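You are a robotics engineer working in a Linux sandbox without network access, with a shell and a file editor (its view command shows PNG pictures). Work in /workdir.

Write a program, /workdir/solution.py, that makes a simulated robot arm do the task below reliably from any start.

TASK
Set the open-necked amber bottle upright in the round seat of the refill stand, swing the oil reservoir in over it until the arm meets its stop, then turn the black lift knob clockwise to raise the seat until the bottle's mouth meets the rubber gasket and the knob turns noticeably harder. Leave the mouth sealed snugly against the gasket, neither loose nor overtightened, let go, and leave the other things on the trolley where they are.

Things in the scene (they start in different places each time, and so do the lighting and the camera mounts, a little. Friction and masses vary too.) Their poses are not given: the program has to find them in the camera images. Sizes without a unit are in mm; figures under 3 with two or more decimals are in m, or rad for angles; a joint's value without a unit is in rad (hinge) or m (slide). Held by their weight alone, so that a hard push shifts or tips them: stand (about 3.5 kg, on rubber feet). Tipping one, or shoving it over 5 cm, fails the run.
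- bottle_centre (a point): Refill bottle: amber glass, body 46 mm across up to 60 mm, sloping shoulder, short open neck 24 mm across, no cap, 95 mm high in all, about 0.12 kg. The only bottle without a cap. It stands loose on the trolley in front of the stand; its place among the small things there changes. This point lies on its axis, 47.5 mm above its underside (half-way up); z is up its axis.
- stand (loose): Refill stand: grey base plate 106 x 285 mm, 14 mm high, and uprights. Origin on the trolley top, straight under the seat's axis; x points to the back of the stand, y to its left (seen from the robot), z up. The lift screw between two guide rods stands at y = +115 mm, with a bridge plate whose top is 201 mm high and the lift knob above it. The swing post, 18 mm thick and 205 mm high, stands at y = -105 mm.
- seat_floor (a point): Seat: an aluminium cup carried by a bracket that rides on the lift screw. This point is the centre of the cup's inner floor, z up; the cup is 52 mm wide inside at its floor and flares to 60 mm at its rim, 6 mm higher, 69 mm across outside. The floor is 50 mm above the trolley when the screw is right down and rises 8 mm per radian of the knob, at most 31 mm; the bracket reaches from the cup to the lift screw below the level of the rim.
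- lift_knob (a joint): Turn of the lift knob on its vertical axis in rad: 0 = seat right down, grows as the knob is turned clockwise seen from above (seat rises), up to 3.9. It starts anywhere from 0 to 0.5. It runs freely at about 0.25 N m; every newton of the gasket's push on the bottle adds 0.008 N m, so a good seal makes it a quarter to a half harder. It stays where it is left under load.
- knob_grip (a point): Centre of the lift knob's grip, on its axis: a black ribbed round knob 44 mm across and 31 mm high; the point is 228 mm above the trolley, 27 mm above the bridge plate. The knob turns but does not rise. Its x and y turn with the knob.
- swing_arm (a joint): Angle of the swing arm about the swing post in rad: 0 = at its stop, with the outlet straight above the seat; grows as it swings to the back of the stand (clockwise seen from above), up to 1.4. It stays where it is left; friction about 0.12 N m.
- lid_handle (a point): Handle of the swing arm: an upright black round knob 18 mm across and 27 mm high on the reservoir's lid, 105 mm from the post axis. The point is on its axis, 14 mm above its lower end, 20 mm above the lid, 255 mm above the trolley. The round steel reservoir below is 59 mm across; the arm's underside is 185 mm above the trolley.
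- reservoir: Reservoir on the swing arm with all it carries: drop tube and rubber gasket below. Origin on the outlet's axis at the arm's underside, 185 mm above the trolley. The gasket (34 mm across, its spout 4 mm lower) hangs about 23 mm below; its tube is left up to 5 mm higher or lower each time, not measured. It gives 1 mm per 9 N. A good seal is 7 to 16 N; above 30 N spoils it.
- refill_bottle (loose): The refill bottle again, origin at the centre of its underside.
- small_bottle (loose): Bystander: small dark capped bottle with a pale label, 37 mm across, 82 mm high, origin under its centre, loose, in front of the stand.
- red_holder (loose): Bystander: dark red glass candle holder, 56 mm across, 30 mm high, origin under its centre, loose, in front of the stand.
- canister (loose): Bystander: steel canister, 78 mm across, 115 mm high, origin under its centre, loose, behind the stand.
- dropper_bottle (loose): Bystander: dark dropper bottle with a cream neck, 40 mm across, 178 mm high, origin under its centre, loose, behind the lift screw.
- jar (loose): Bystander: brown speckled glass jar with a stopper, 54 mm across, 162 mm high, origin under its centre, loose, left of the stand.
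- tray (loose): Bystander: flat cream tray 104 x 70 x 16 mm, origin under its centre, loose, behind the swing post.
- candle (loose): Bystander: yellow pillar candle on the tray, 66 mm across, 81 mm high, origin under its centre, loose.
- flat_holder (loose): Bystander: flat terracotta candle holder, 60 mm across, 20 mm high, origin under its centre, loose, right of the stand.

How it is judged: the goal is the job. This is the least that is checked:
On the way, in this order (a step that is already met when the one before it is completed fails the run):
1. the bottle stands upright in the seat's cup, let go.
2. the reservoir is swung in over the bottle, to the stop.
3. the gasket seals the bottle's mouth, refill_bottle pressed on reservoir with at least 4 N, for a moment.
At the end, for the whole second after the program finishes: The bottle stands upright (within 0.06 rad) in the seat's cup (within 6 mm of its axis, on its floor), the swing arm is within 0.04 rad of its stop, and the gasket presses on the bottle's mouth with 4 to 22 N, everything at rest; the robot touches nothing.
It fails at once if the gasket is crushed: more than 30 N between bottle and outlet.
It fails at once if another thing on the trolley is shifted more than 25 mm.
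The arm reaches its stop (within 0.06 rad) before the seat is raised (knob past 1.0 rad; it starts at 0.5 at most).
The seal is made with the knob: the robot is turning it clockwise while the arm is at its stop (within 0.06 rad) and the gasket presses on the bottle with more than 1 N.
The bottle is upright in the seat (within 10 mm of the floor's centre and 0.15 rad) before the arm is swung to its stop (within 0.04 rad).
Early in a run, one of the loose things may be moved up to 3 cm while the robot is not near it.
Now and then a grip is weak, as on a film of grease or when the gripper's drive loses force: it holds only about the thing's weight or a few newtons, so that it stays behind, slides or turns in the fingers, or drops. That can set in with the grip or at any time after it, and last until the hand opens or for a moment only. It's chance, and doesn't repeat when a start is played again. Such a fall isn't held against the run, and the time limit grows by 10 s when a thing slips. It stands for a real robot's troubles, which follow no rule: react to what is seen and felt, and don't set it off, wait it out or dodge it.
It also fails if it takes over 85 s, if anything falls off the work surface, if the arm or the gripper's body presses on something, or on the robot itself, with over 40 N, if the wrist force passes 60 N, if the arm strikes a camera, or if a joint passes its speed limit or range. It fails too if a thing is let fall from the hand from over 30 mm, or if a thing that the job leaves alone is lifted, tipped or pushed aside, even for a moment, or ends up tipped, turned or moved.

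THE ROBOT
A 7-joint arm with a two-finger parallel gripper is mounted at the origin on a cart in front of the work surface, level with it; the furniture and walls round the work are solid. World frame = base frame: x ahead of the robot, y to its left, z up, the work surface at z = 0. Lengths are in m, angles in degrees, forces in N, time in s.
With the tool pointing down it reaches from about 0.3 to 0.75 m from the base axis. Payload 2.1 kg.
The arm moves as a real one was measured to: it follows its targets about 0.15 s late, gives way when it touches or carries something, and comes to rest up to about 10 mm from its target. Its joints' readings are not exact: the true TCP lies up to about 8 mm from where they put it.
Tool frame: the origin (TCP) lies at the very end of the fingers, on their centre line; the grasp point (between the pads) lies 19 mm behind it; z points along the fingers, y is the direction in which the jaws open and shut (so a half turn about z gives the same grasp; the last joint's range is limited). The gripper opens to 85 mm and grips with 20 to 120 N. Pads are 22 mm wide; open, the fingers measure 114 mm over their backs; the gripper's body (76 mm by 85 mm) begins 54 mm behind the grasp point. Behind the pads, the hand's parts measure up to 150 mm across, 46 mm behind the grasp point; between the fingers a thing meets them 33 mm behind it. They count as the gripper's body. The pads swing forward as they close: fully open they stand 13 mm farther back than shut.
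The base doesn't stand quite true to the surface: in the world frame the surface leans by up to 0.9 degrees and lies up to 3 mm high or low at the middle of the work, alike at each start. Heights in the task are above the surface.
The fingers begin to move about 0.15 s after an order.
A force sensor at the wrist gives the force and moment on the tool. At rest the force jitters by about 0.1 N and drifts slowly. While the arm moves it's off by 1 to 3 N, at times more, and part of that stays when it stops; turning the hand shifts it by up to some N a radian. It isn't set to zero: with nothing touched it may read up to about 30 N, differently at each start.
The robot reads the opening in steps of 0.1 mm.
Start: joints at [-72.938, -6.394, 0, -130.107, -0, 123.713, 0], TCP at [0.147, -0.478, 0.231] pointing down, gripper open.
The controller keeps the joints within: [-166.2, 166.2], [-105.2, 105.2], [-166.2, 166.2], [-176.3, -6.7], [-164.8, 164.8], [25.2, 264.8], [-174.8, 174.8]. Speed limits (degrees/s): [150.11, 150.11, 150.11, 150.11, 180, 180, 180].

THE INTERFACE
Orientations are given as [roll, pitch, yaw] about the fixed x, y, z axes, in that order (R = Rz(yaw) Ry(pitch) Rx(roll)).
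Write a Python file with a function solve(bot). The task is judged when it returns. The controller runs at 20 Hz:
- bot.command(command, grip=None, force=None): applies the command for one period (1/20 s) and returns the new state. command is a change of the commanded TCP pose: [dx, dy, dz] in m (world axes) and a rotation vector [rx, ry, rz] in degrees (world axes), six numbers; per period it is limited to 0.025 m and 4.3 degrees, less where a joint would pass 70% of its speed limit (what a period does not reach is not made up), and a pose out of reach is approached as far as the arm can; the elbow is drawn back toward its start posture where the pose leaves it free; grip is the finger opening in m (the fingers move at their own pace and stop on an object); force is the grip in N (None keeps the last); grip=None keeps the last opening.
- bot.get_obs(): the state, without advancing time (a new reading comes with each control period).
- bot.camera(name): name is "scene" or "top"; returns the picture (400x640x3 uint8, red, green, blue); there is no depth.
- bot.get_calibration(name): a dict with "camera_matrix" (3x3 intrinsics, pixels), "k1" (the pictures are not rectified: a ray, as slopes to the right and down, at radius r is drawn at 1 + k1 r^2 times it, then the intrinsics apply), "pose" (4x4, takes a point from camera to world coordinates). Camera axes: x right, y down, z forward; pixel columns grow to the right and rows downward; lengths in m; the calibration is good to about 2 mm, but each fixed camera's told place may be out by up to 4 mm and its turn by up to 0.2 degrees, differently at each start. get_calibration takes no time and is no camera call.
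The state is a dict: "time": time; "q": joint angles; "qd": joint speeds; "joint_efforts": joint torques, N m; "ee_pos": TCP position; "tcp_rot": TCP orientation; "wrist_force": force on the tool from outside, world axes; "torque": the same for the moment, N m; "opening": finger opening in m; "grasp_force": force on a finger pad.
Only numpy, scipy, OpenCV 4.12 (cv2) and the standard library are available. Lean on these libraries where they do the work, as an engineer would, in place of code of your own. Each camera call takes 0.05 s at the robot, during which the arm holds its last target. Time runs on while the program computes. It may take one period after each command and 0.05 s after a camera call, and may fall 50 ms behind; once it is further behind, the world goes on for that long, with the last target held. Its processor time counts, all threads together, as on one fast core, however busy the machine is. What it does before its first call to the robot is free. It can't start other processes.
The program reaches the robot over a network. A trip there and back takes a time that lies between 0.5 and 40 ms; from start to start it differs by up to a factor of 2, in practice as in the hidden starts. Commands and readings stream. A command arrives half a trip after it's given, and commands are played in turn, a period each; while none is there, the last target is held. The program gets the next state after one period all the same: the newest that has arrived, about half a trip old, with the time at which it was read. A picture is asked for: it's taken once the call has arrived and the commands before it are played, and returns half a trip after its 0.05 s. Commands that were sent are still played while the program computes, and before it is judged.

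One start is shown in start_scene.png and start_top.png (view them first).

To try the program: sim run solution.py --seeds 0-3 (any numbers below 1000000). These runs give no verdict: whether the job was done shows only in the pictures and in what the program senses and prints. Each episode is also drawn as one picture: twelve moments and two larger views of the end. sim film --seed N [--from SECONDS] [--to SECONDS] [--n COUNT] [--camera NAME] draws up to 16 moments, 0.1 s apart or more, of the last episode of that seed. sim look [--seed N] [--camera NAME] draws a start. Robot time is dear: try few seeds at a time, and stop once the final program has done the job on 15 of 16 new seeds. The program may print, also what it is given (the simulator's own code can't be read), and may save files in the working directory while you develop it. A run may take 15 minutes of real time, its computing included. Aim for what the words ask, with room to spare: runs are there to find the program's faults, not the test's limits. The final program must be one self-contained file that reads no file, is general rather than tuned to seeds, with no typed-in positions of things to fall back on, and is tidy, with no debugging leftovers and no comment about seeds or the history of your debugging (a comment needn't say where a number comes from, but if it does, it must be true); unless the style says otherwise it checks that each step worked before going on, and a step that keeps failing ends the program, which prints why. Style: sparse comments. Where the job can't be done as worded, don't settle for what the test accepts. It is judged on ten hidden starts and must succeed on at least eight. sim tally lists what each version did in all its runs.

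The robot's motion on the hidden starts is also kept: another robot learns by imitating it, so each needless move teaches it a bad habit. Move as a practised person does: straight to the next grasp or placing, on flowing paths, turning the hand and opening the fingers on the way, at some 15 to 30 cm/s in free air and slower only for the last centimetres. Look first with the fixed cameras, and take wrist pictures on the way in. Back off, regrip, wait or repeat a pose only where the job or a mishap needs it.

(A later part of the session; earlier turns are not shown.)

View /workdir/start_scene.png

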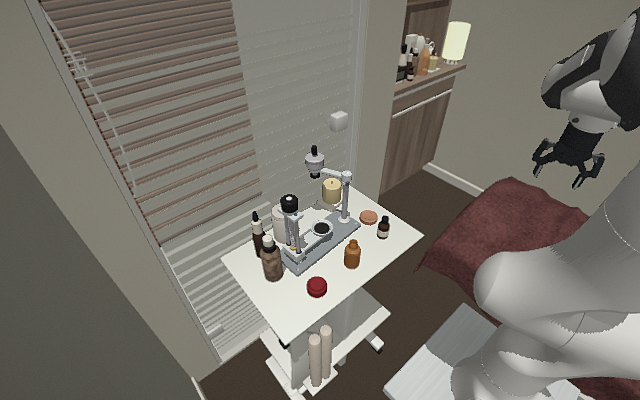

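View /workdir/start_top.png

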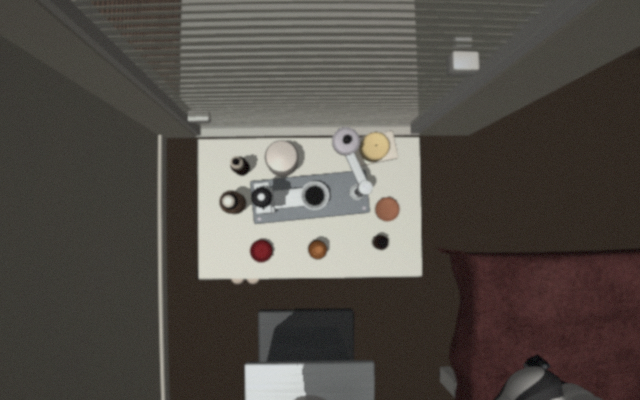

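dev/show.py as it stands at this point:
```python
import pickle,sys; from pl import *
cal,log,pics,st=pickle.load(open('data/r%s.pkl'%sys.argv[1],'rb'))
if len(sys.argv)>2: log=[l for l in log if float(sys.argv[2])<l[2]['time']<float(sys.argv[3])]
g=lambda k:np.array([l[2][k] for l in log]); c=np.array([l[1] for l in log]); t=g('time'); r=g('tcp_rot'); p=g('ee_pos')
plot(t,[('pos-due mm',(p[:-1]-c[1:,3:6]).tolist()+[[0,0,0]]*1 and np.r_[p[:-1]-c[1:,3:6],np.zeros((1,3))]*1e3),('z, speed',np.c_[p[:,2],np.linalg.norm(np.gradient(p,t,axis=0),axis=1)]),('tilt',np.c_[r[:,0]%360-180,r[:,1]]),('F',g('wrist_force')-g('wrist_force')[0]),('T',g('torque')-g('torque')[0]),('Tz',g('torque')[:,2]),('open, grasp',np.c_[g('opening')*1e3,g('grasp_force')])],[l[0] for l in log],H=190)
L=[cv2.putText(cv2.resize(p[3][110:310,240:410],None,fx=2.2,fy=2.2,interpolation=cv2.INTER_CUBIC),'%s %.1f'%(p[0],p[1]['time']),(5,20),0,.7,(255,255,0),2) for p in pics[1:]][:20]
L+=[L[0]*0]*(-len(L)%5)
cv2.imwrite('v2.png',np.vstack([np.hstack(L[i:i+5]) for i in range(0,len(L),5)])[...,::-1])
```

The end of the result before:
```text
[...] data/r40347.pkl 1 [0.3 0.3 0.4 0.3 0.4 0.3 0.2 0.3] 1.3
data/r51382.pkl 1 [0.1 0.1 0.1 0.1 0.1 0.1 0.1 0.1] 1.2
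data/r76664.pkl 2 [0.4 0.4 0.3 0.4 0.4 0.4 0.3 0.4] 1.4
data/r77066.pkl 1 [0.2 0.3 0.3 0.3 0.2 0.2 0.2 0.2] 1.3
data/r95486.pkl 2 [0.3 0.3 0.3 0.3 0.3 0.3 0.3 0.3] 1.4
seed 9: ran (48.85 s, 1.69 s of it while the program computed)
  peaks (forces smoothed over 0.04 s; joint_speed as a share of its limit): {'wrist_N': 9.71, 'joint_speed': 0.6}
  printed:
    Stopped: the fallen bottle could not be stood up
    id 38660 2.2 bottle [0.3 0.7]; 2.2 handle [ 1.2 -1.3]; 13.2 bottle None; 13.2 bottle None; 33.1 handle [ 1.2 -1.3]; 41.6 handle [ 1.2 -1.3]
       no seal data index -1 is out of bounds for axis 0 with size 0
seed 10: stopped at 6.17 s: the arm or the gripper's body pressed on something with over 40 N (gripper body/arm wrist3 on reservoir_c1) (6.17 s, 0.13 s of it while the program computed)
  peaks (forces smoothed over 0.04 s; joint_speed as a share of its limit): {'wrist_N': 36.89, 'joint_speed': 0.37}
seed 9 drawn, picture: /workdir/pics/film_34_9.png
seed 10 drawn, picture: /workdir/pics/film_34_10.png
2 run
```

```bash
cd /workdir; python3 dev/show.py 38660 12 50; sim film --seed 9 --from 14 --to 34 --n 16 --camera scene
```

View /workdir/v.png

View /workdir/v2.png

```text
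picture: /workdir/pics/part_0_9.png
```

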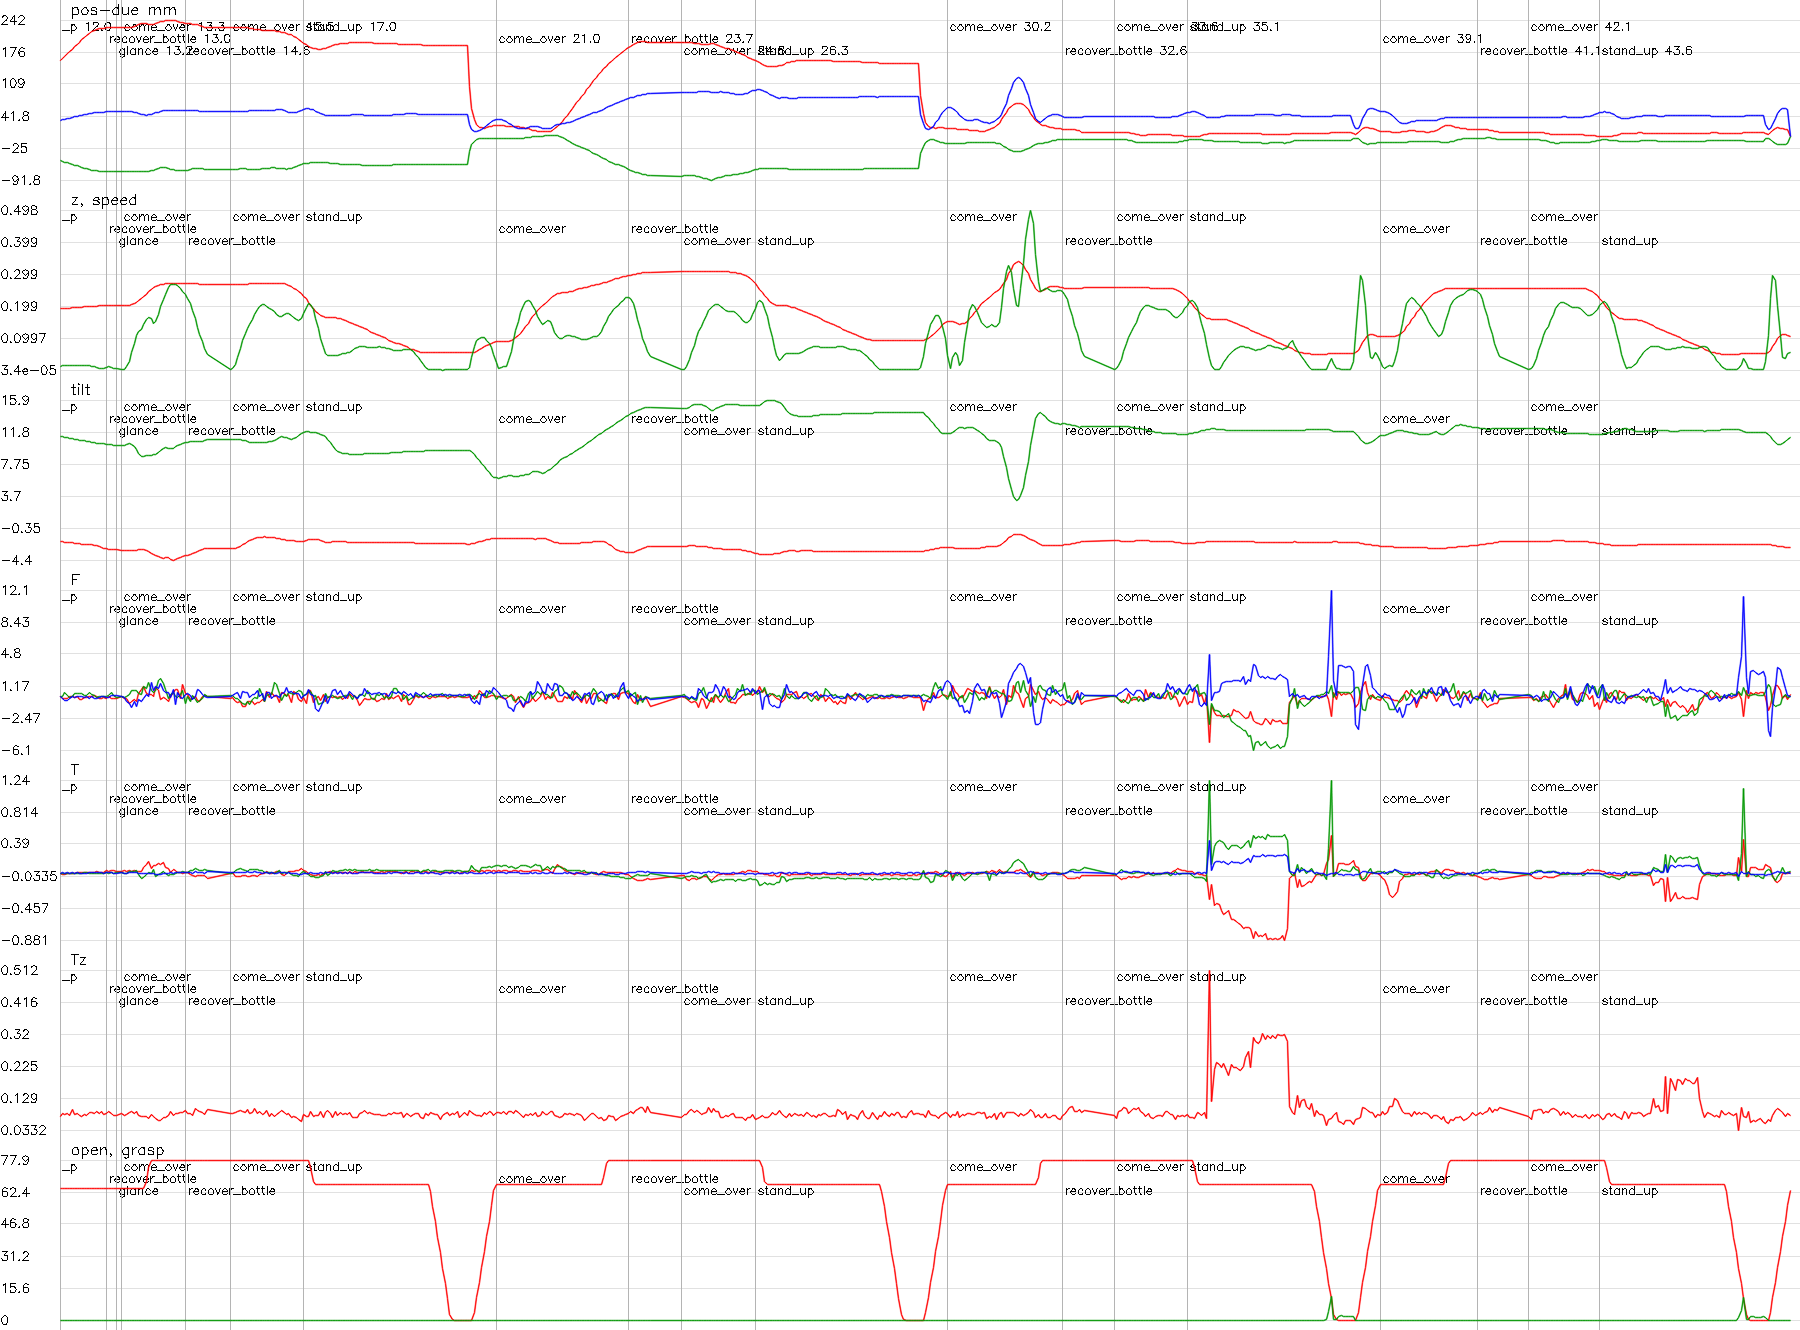

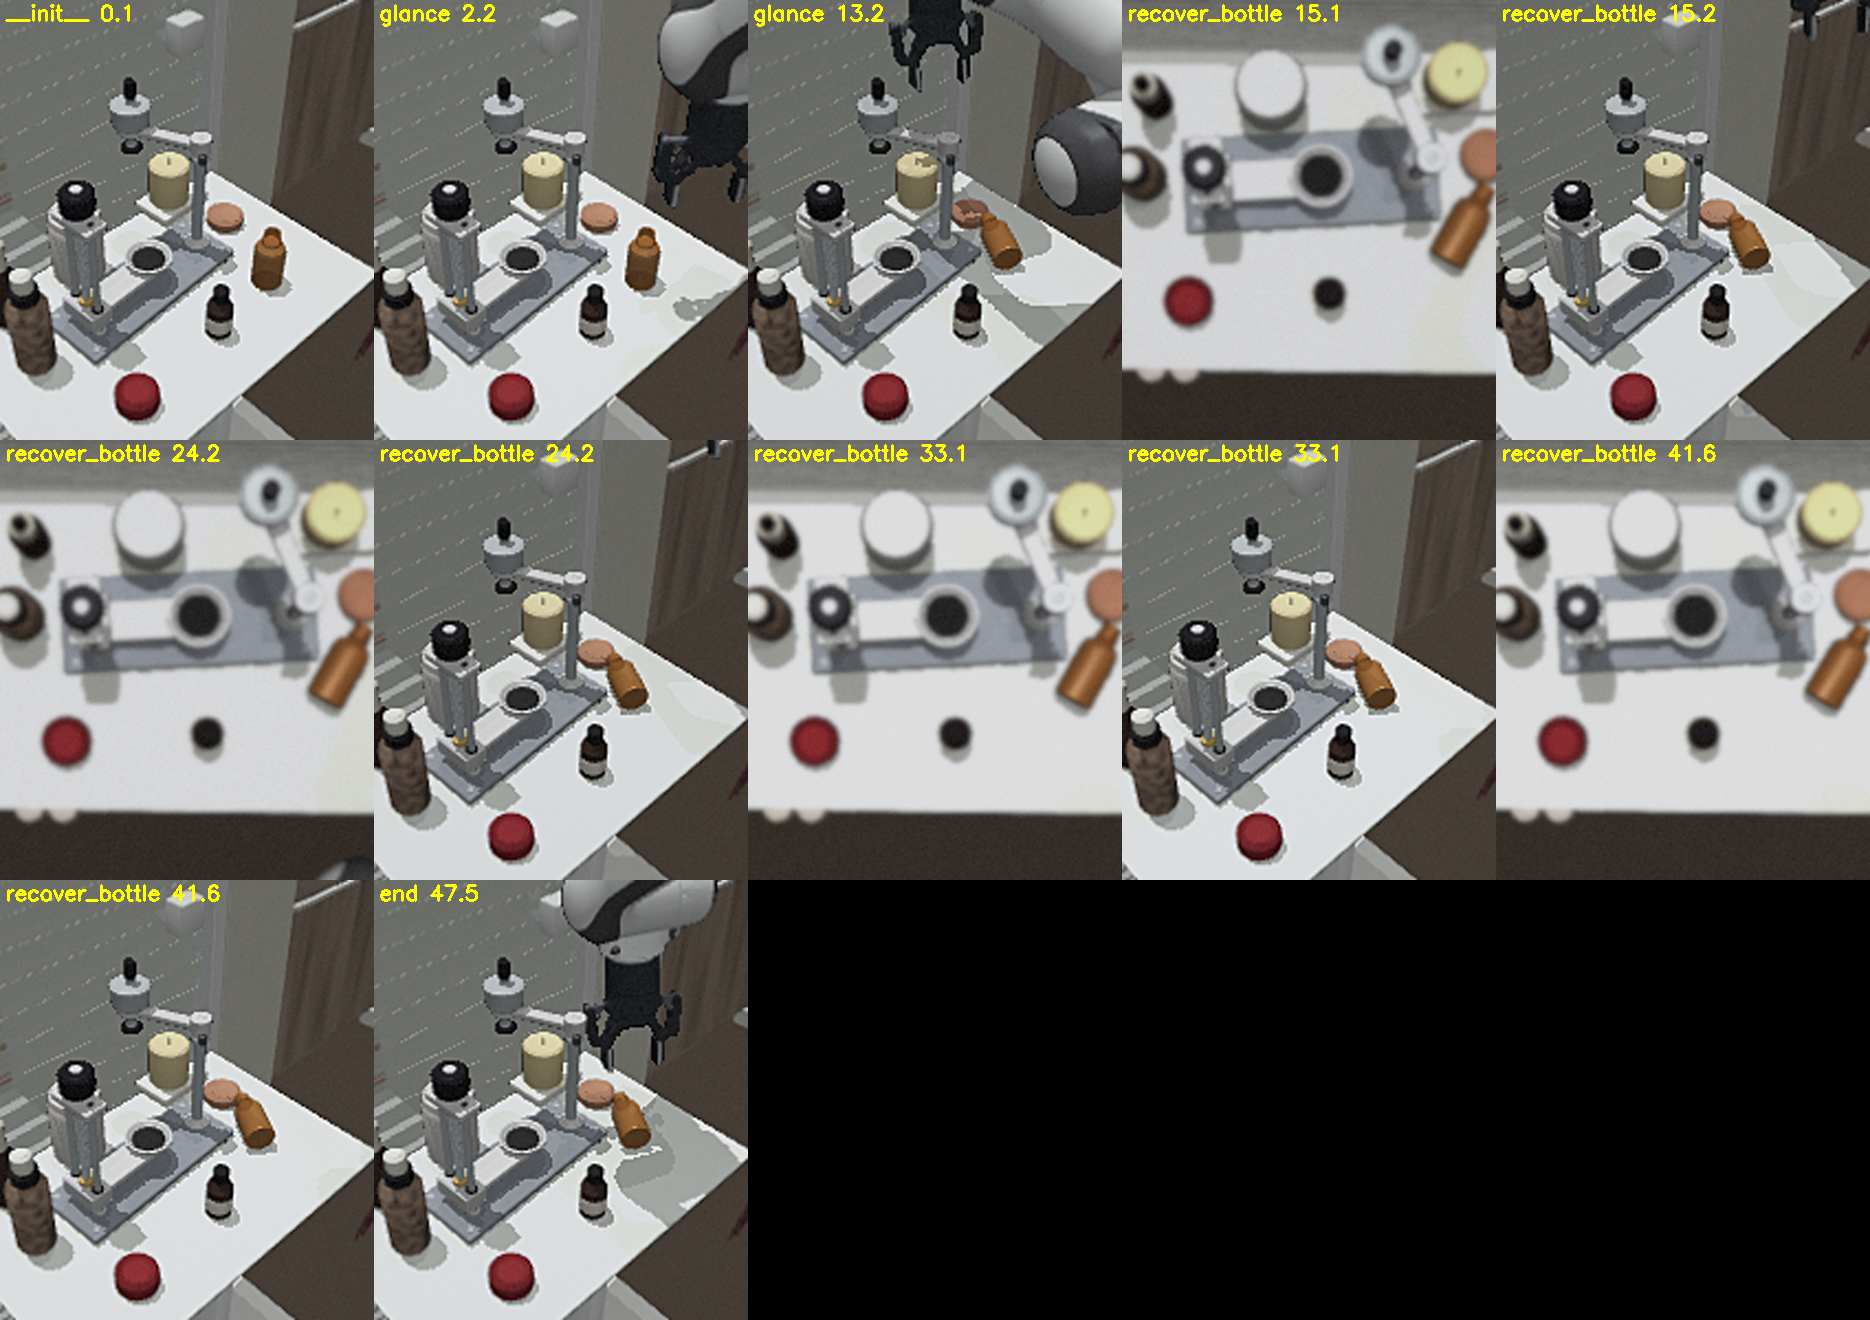

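```bash
cd /workdir; python3 - <<'E'
import pickle,numpy as np
np.set_printoptions(suppress=True,precision=0,linewidth=200)
cal,log,pics,st=pickle.load(open('data/r38660.pkl','rb'))
for l in log[70:260:4]:
    o=l[2]; print('%.1f'%o['time'],l[0],'ref',l[1][:3]*1e3,'pos',o['ee_pos']*1e3,'rot',o['tcp_rot'],'q',o['q'],'c',np.r_[l[1][9:12]*1e3,l[1][12:]])
E
```

```text
3.9 pick ref [ 467. -141.   45.] pos [ 466. -142.   45.] rot [180.  -0. -28.] q [ -31.   12.   13. -140.   -7.  152.   16.] c [ 0.  0. -0.  0.  0.  0.]
4.1 _p ref [ 467. -141.   45.] pos [ 467. -143.   46.] rot [179.  -0. -27.] q [ -30.   12.   12. -140.   -7.  152.   16.] c [-1.  0.  2.  0.  0.  0.]
4.3 _p ref [ 467. -141.   51.] pos [ 467. -142.   46.] rot [180.  -0. -28.] q [ -29.   12.   12. -140.   -6.  152.   16.] c [-0.  0.  2.  0. -0.  0.]
4.5 _p ref [ 467. -142.   66.] pos [ 468. -141.   50.] rot [180.   0. -28.] q [ -29.   12.   11. -140.   -5.  151.   14.] c [ 1. -0.  1.  0.  1.  0.]
4.7 _p ref [ 472. -144.   68.] pos [ 470. -143.   61.] rot [180.   2. -28.] q [ -28.   11.   11. -137.   -3.  146.   13.] c [ 1. -0.  1.  1.  2.  0.]
4.9 _p ref [ 477. -147.   67.] pos [ 471. -146.   73.] rot [180.   8. -28.] q [ -28.   13.   10. -131.   -2.  136.   12.] c [ 1. -1. -0.  1.  2.  0.]
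5.1 _p ref [ 482. -149.   65.] pos [ 476. -149.   72.] rot [180.  15. -28.] q [ -28.   18.   10. -122.   -1.  125.   10.] c [ 1. -0. -1.  1.  2.  0.]
5.3 _p ref [ 487. -152.   64.] pos [ 482. -151.   64.] rot [180.  23. -28.] q [ -27.   26.    9. -112.   -0.  114.   10.] c [ 1. -1. -0.  1.  2.  0.]
5.5 _p ref [ 492. -155.   62.] pos [ 488. -153.   61.] rot [180.  31. -28.] q [ -27.   33.    8. -100.    0.  103.   10.] c [ 1. -1. -0.  1.  2. -0.]
5.7 _p ref [ 497. -157.   60.] pos [ 490. -157.   60.] rot [179.  39. -29.] q [-26.  42.   7. -88.   0.  91.   9.] c [ 1. -1. -0.  1.  2. -0.]
5.9 _p ref [ 500. -159.   60.] pos [ 495. -159.   59.] rot [179.  46. -29.] q [-25.  51.   7. -74.   1.  79.   9.] c [ 0. -1. -0.  0.  0.  0.]
6.1 _p ref [ 500. -159.   60.] pos [ 501. -159.   54.] rot [179.  50. -29.] q [-25.  58.   7. -64.   1.  72.   9.] c [-0.  0.  0.  0.  0.  0.]
6.3 set_down ref [ 500. -159.   58.] pos [ 505. -160.   54.] rot [179.  50. -29.] q [-24.  59.   6. -62.   1.  71.   9.] c [ 1. -1. -1. -0. -0.  0.]
6.5 set_down ref [ 500. -159.   54.] pos [ 506. -161.   55.] rot [179.  50. -29.] q [-24.  59.   6. -62.   1.  71.   9.] c [-0.  0. -1.  0. -0. -0.]
6.7 set_down ref [ 500. -159.   50.] pos [ 505. -161.   53.] rot [178.  50. -29.] q [-24.  59.   6. -62.   1.  71.   9.] c [-0.  0. -1.  0.  0. -0.]
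6.9 set_down ref [ 500. -159.   46.] pos [ 504. -160.   51.] rot [178.  50. -29.] q [-24.  59.   6. -62.   1.  71.   9.] c [ 0. -0. -1.  0.  1. -0.]
7.1 set_down ref [ 504. -160.   51.] pos [ 503. -161.   51.] rot [178.  50. -29.] q [-24.  59.   5. -62.   2.  71.   9.] c [0. 0. 0. 0. 0. 0.]
7.3 _p ref [ 504. -160.   51.] pos [ 503. -163.   49.] rot [178.  50. -29.] q [-24.  60.   5. -61.   2.  71.   9.] c [0. 0. 0. 0. 0. 0.]
7.5 _p ref [ 504. -160.   51.] pos [ 503. -163.   49.] rot [178.  50. -29.] q [-24.  60.   5. -61.   2.  71.   9.] c [0. 0. 0. 0. 0. 0.]
7.7 _p ref [ 504. -160.   51.] pos [ 503. -163.   49.] rot [178.  50. -29.] q [-24.  60.   5. -61.   2.  71.   9.] c [0. 0. 0. 0. 0. 0.]
7.9 _p ref [ 508. -162.   58.] pos [ 503. -163.   52.] rot [178.  51. -29.] q [-24.  60.   5. -61.   2.  70.   9.] c [ 2. -1.  4. -0.  0. -0.]
8.1 _p ref [ 525. -171.   89.] pos [ 511. -166.   70.] rot [178.  51. -29.] q [-23.  61.   5. -55.   2.  66.   9.] c [ 4. -2.  7. -0. -0.  0.]
8.3 _p ref [ 539. -179.  122.] pos [ 521. -171.   98.] rot [178.  52. -29.] q [-23.  65.   5. -44.   2.  58.   9.] c [ 2. -2.  3. -1. -2.  0.]
8.5 _p ref [ 533. -175.  131.] pos [ 522. -173.  107.] rot [178.  53. -29.] q [-23.  71.   5. -32.   2.  51.   9.] c [-0.  2.  3. -1. -2. -0.]
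8.7 _p ref [ 521. -169.  135.] pos [ 535. -175.  101.] rot [179.  50. -28.] q [-22.  78.   4. -20.   2.  48.   9.] c [-3.  3.  2. -2. -1. -1.]
8.9 _p ref [ 509. -163.  138.] pos [ 569. -184.  149.] rot [179.  40. -28.] q [-21.  77.   4. -11.   2.  48.  10.] c [-4.  2.  1. -1. -2.  0.]
9.1 _p ref [ 497. -157.  141.] pos [ 592. -189.  151.] rot [178.  34. -29.] q [-20.  77.   2.  -9.   2.  52.  10.] c [-5.  2.  0. -1. -2.  0.]
9.3 _p ref [ 485. -150.  145.] pos [ 617. -196.  153.] rot [178.  28. -29.] q [-19.  77.   0.  -8.   2.  57.  10.] c [-3.  1.  0. -1. -2.  0.]
9.5 _p ref [ 473. -144.  148.] pos [ 645. -203.  163.] rot [178.  22. -28.] q [-18.  76.  -1.  -7.   2.  61.  10.] c [-2.  1.  0. -1. -2.  0.]
9.7 _p ref [ 467. -141.  150.] pos [ 671. -210.  170.] rot [178.  16. -28.] q [-18.  76.  -1.  -6.   2.  66.  10.] c [-1.  1.  0.  0. -0.  0.]
9.9 _p ref [ 467. -141.  150.] pos [ 682. -212.  174.] rot [178.  14. -28.] q [-17.  76.  -2.  -6.   2.  68.  11.] c [-0. -0. -0. -0. -0.  0.]
10.1 _p ref [ 467. -141.  150.] pos [ 687. -214.  174.] rot [178.  13. -28.] q [-17.  75.  -2.  -7.   2.  69.  11.] c [-0.  0.  0.  0.  0.  0.]
10.3 _p ref [ 683. -212.  174.] pos [ 687. -214.  174.] rot [178.  13. -28.] q [-17.  75.  -2.  -7.   2.  69.  11.] c [-2.  1. -0.  0. -0. -0.]
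10.5 _p ref [ 668. -207.  172.] pos [ 687. -214.  174.] rot [178.  13. -28.] q [-17.  75.  -2.  -7.   2.  69.  11.] c [-4.  1. -0. -0. -0. -0.]
10.7 _p ref [ 649. -201.  170.] pos [ 687. -214.  175.] rot [178.  13. -28.] q [-17.  75.  -2.  -7.   2.  69.  11.] c [-5.  2. -1. -0. -0.  0.]
10.9 _p ref [ 630. -195.  168.] pos [ 688. -214.  178.] rot [178.  12. -28.] q [-17.  75.  -2.  -7.   2.  69.  11.] c [-5.  2. -1. -0. -0.  0.]
11.1 _p ref [ 612. -189.  166.] pos [ 688. -214.  180.] rot [178.  12. -28.] q [-17.  75.  -2.  -7.   2.  69.  11.] c [-5.  2. -1. -0. -0.  0.]
11.3 _p ref [ 593. -183.  164.] pos [ 689. -214.  182.] rot [178.  12. -28.] q [-17.  75.  -2.  -7.   2.  69.  11.] c [-5.  2. -1. -0. -0.  0.]
11.5 _p ref [ 574. -176.  162.] pos [ 689. -214.  184.] rot [178.  12. -28.] q [-17.  75.  -2.  -7.   2.  69.  11.] c [-5.  2. -1. -0. -0.  0.]
11.7 _p ref [ 556. -170.  160.] pos [ 690. -214.  186.] rot [178.  12. -28.] q [-17.  75.  -2.  -7.   2.  69.  11.] c [-5.  2. -1. -0. -0.  0.]
11.9 _p ref [ 537. -164.  158.] pos [ 690. -214.  188.] rot [178.  11. -28.] q [-17.  74.  -2.  -7.   2.  69.  11.] c [-5.  2. -1. -0. -0.  0.]
12.1 _p ref [ 518. -158.  155.] pos [ 691. -214.  191.] rot [178.  11. -28.] q [-17.  74.  -2.  -7.   2.  69.  11.] c [-5.  2. -1. -0. -0.  0.]
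12.3 _p ref [ 499. -152.  153.] pos [ 691. -214.  193.] rot [178.  11. -28.] q [-17.  74.  -2.  -7.   2.  69.  11.] c [-5.  2. -1. -0. -0.  0.]
12.5 _p ref [ 481. -145.  151.] pos [ 692. -214.  196.] rot [178.  11. -28.] q [-17.  74.  -3.  -7.   2.  69.  11.] c [-4.  1. -0. -0. -0.  0.]
12.7 _p ref [ 468. -141.  150.] pos [ 692. -214.  198.] rot [178.  11. -28.] q [-17.  74.  -3.  -7.   2.  69.  11.] c [-2.  0. -0. -0. -0.  0.]
12.9 _p ref [ 467. -141.  150.] pos [ 692. -215.  200.] rot [177.  10. -28.] q [-17.  73.  -3.  -7.   2.  69.  11.] c [ 1. -0.  1.  0.  0.  0.]
13.1 recover_bottle ref [ 467. -141.  150.] pos [ 693. -214.  201.] rot [177.  10. -28.] q [-16.  73.  -3.  -7.   2.  69.  11.] c [-0. -0. -0.  0.  0.  0.]
13.3 come_over ref [ 467. -141.  151.] pos [ 693. -214.  201.] rot [177.  10. -28.] q [-16.  73.  -4.  -7.   2.  69.  11.] c [-0. -0.  3.  0.  0.  0.]
```

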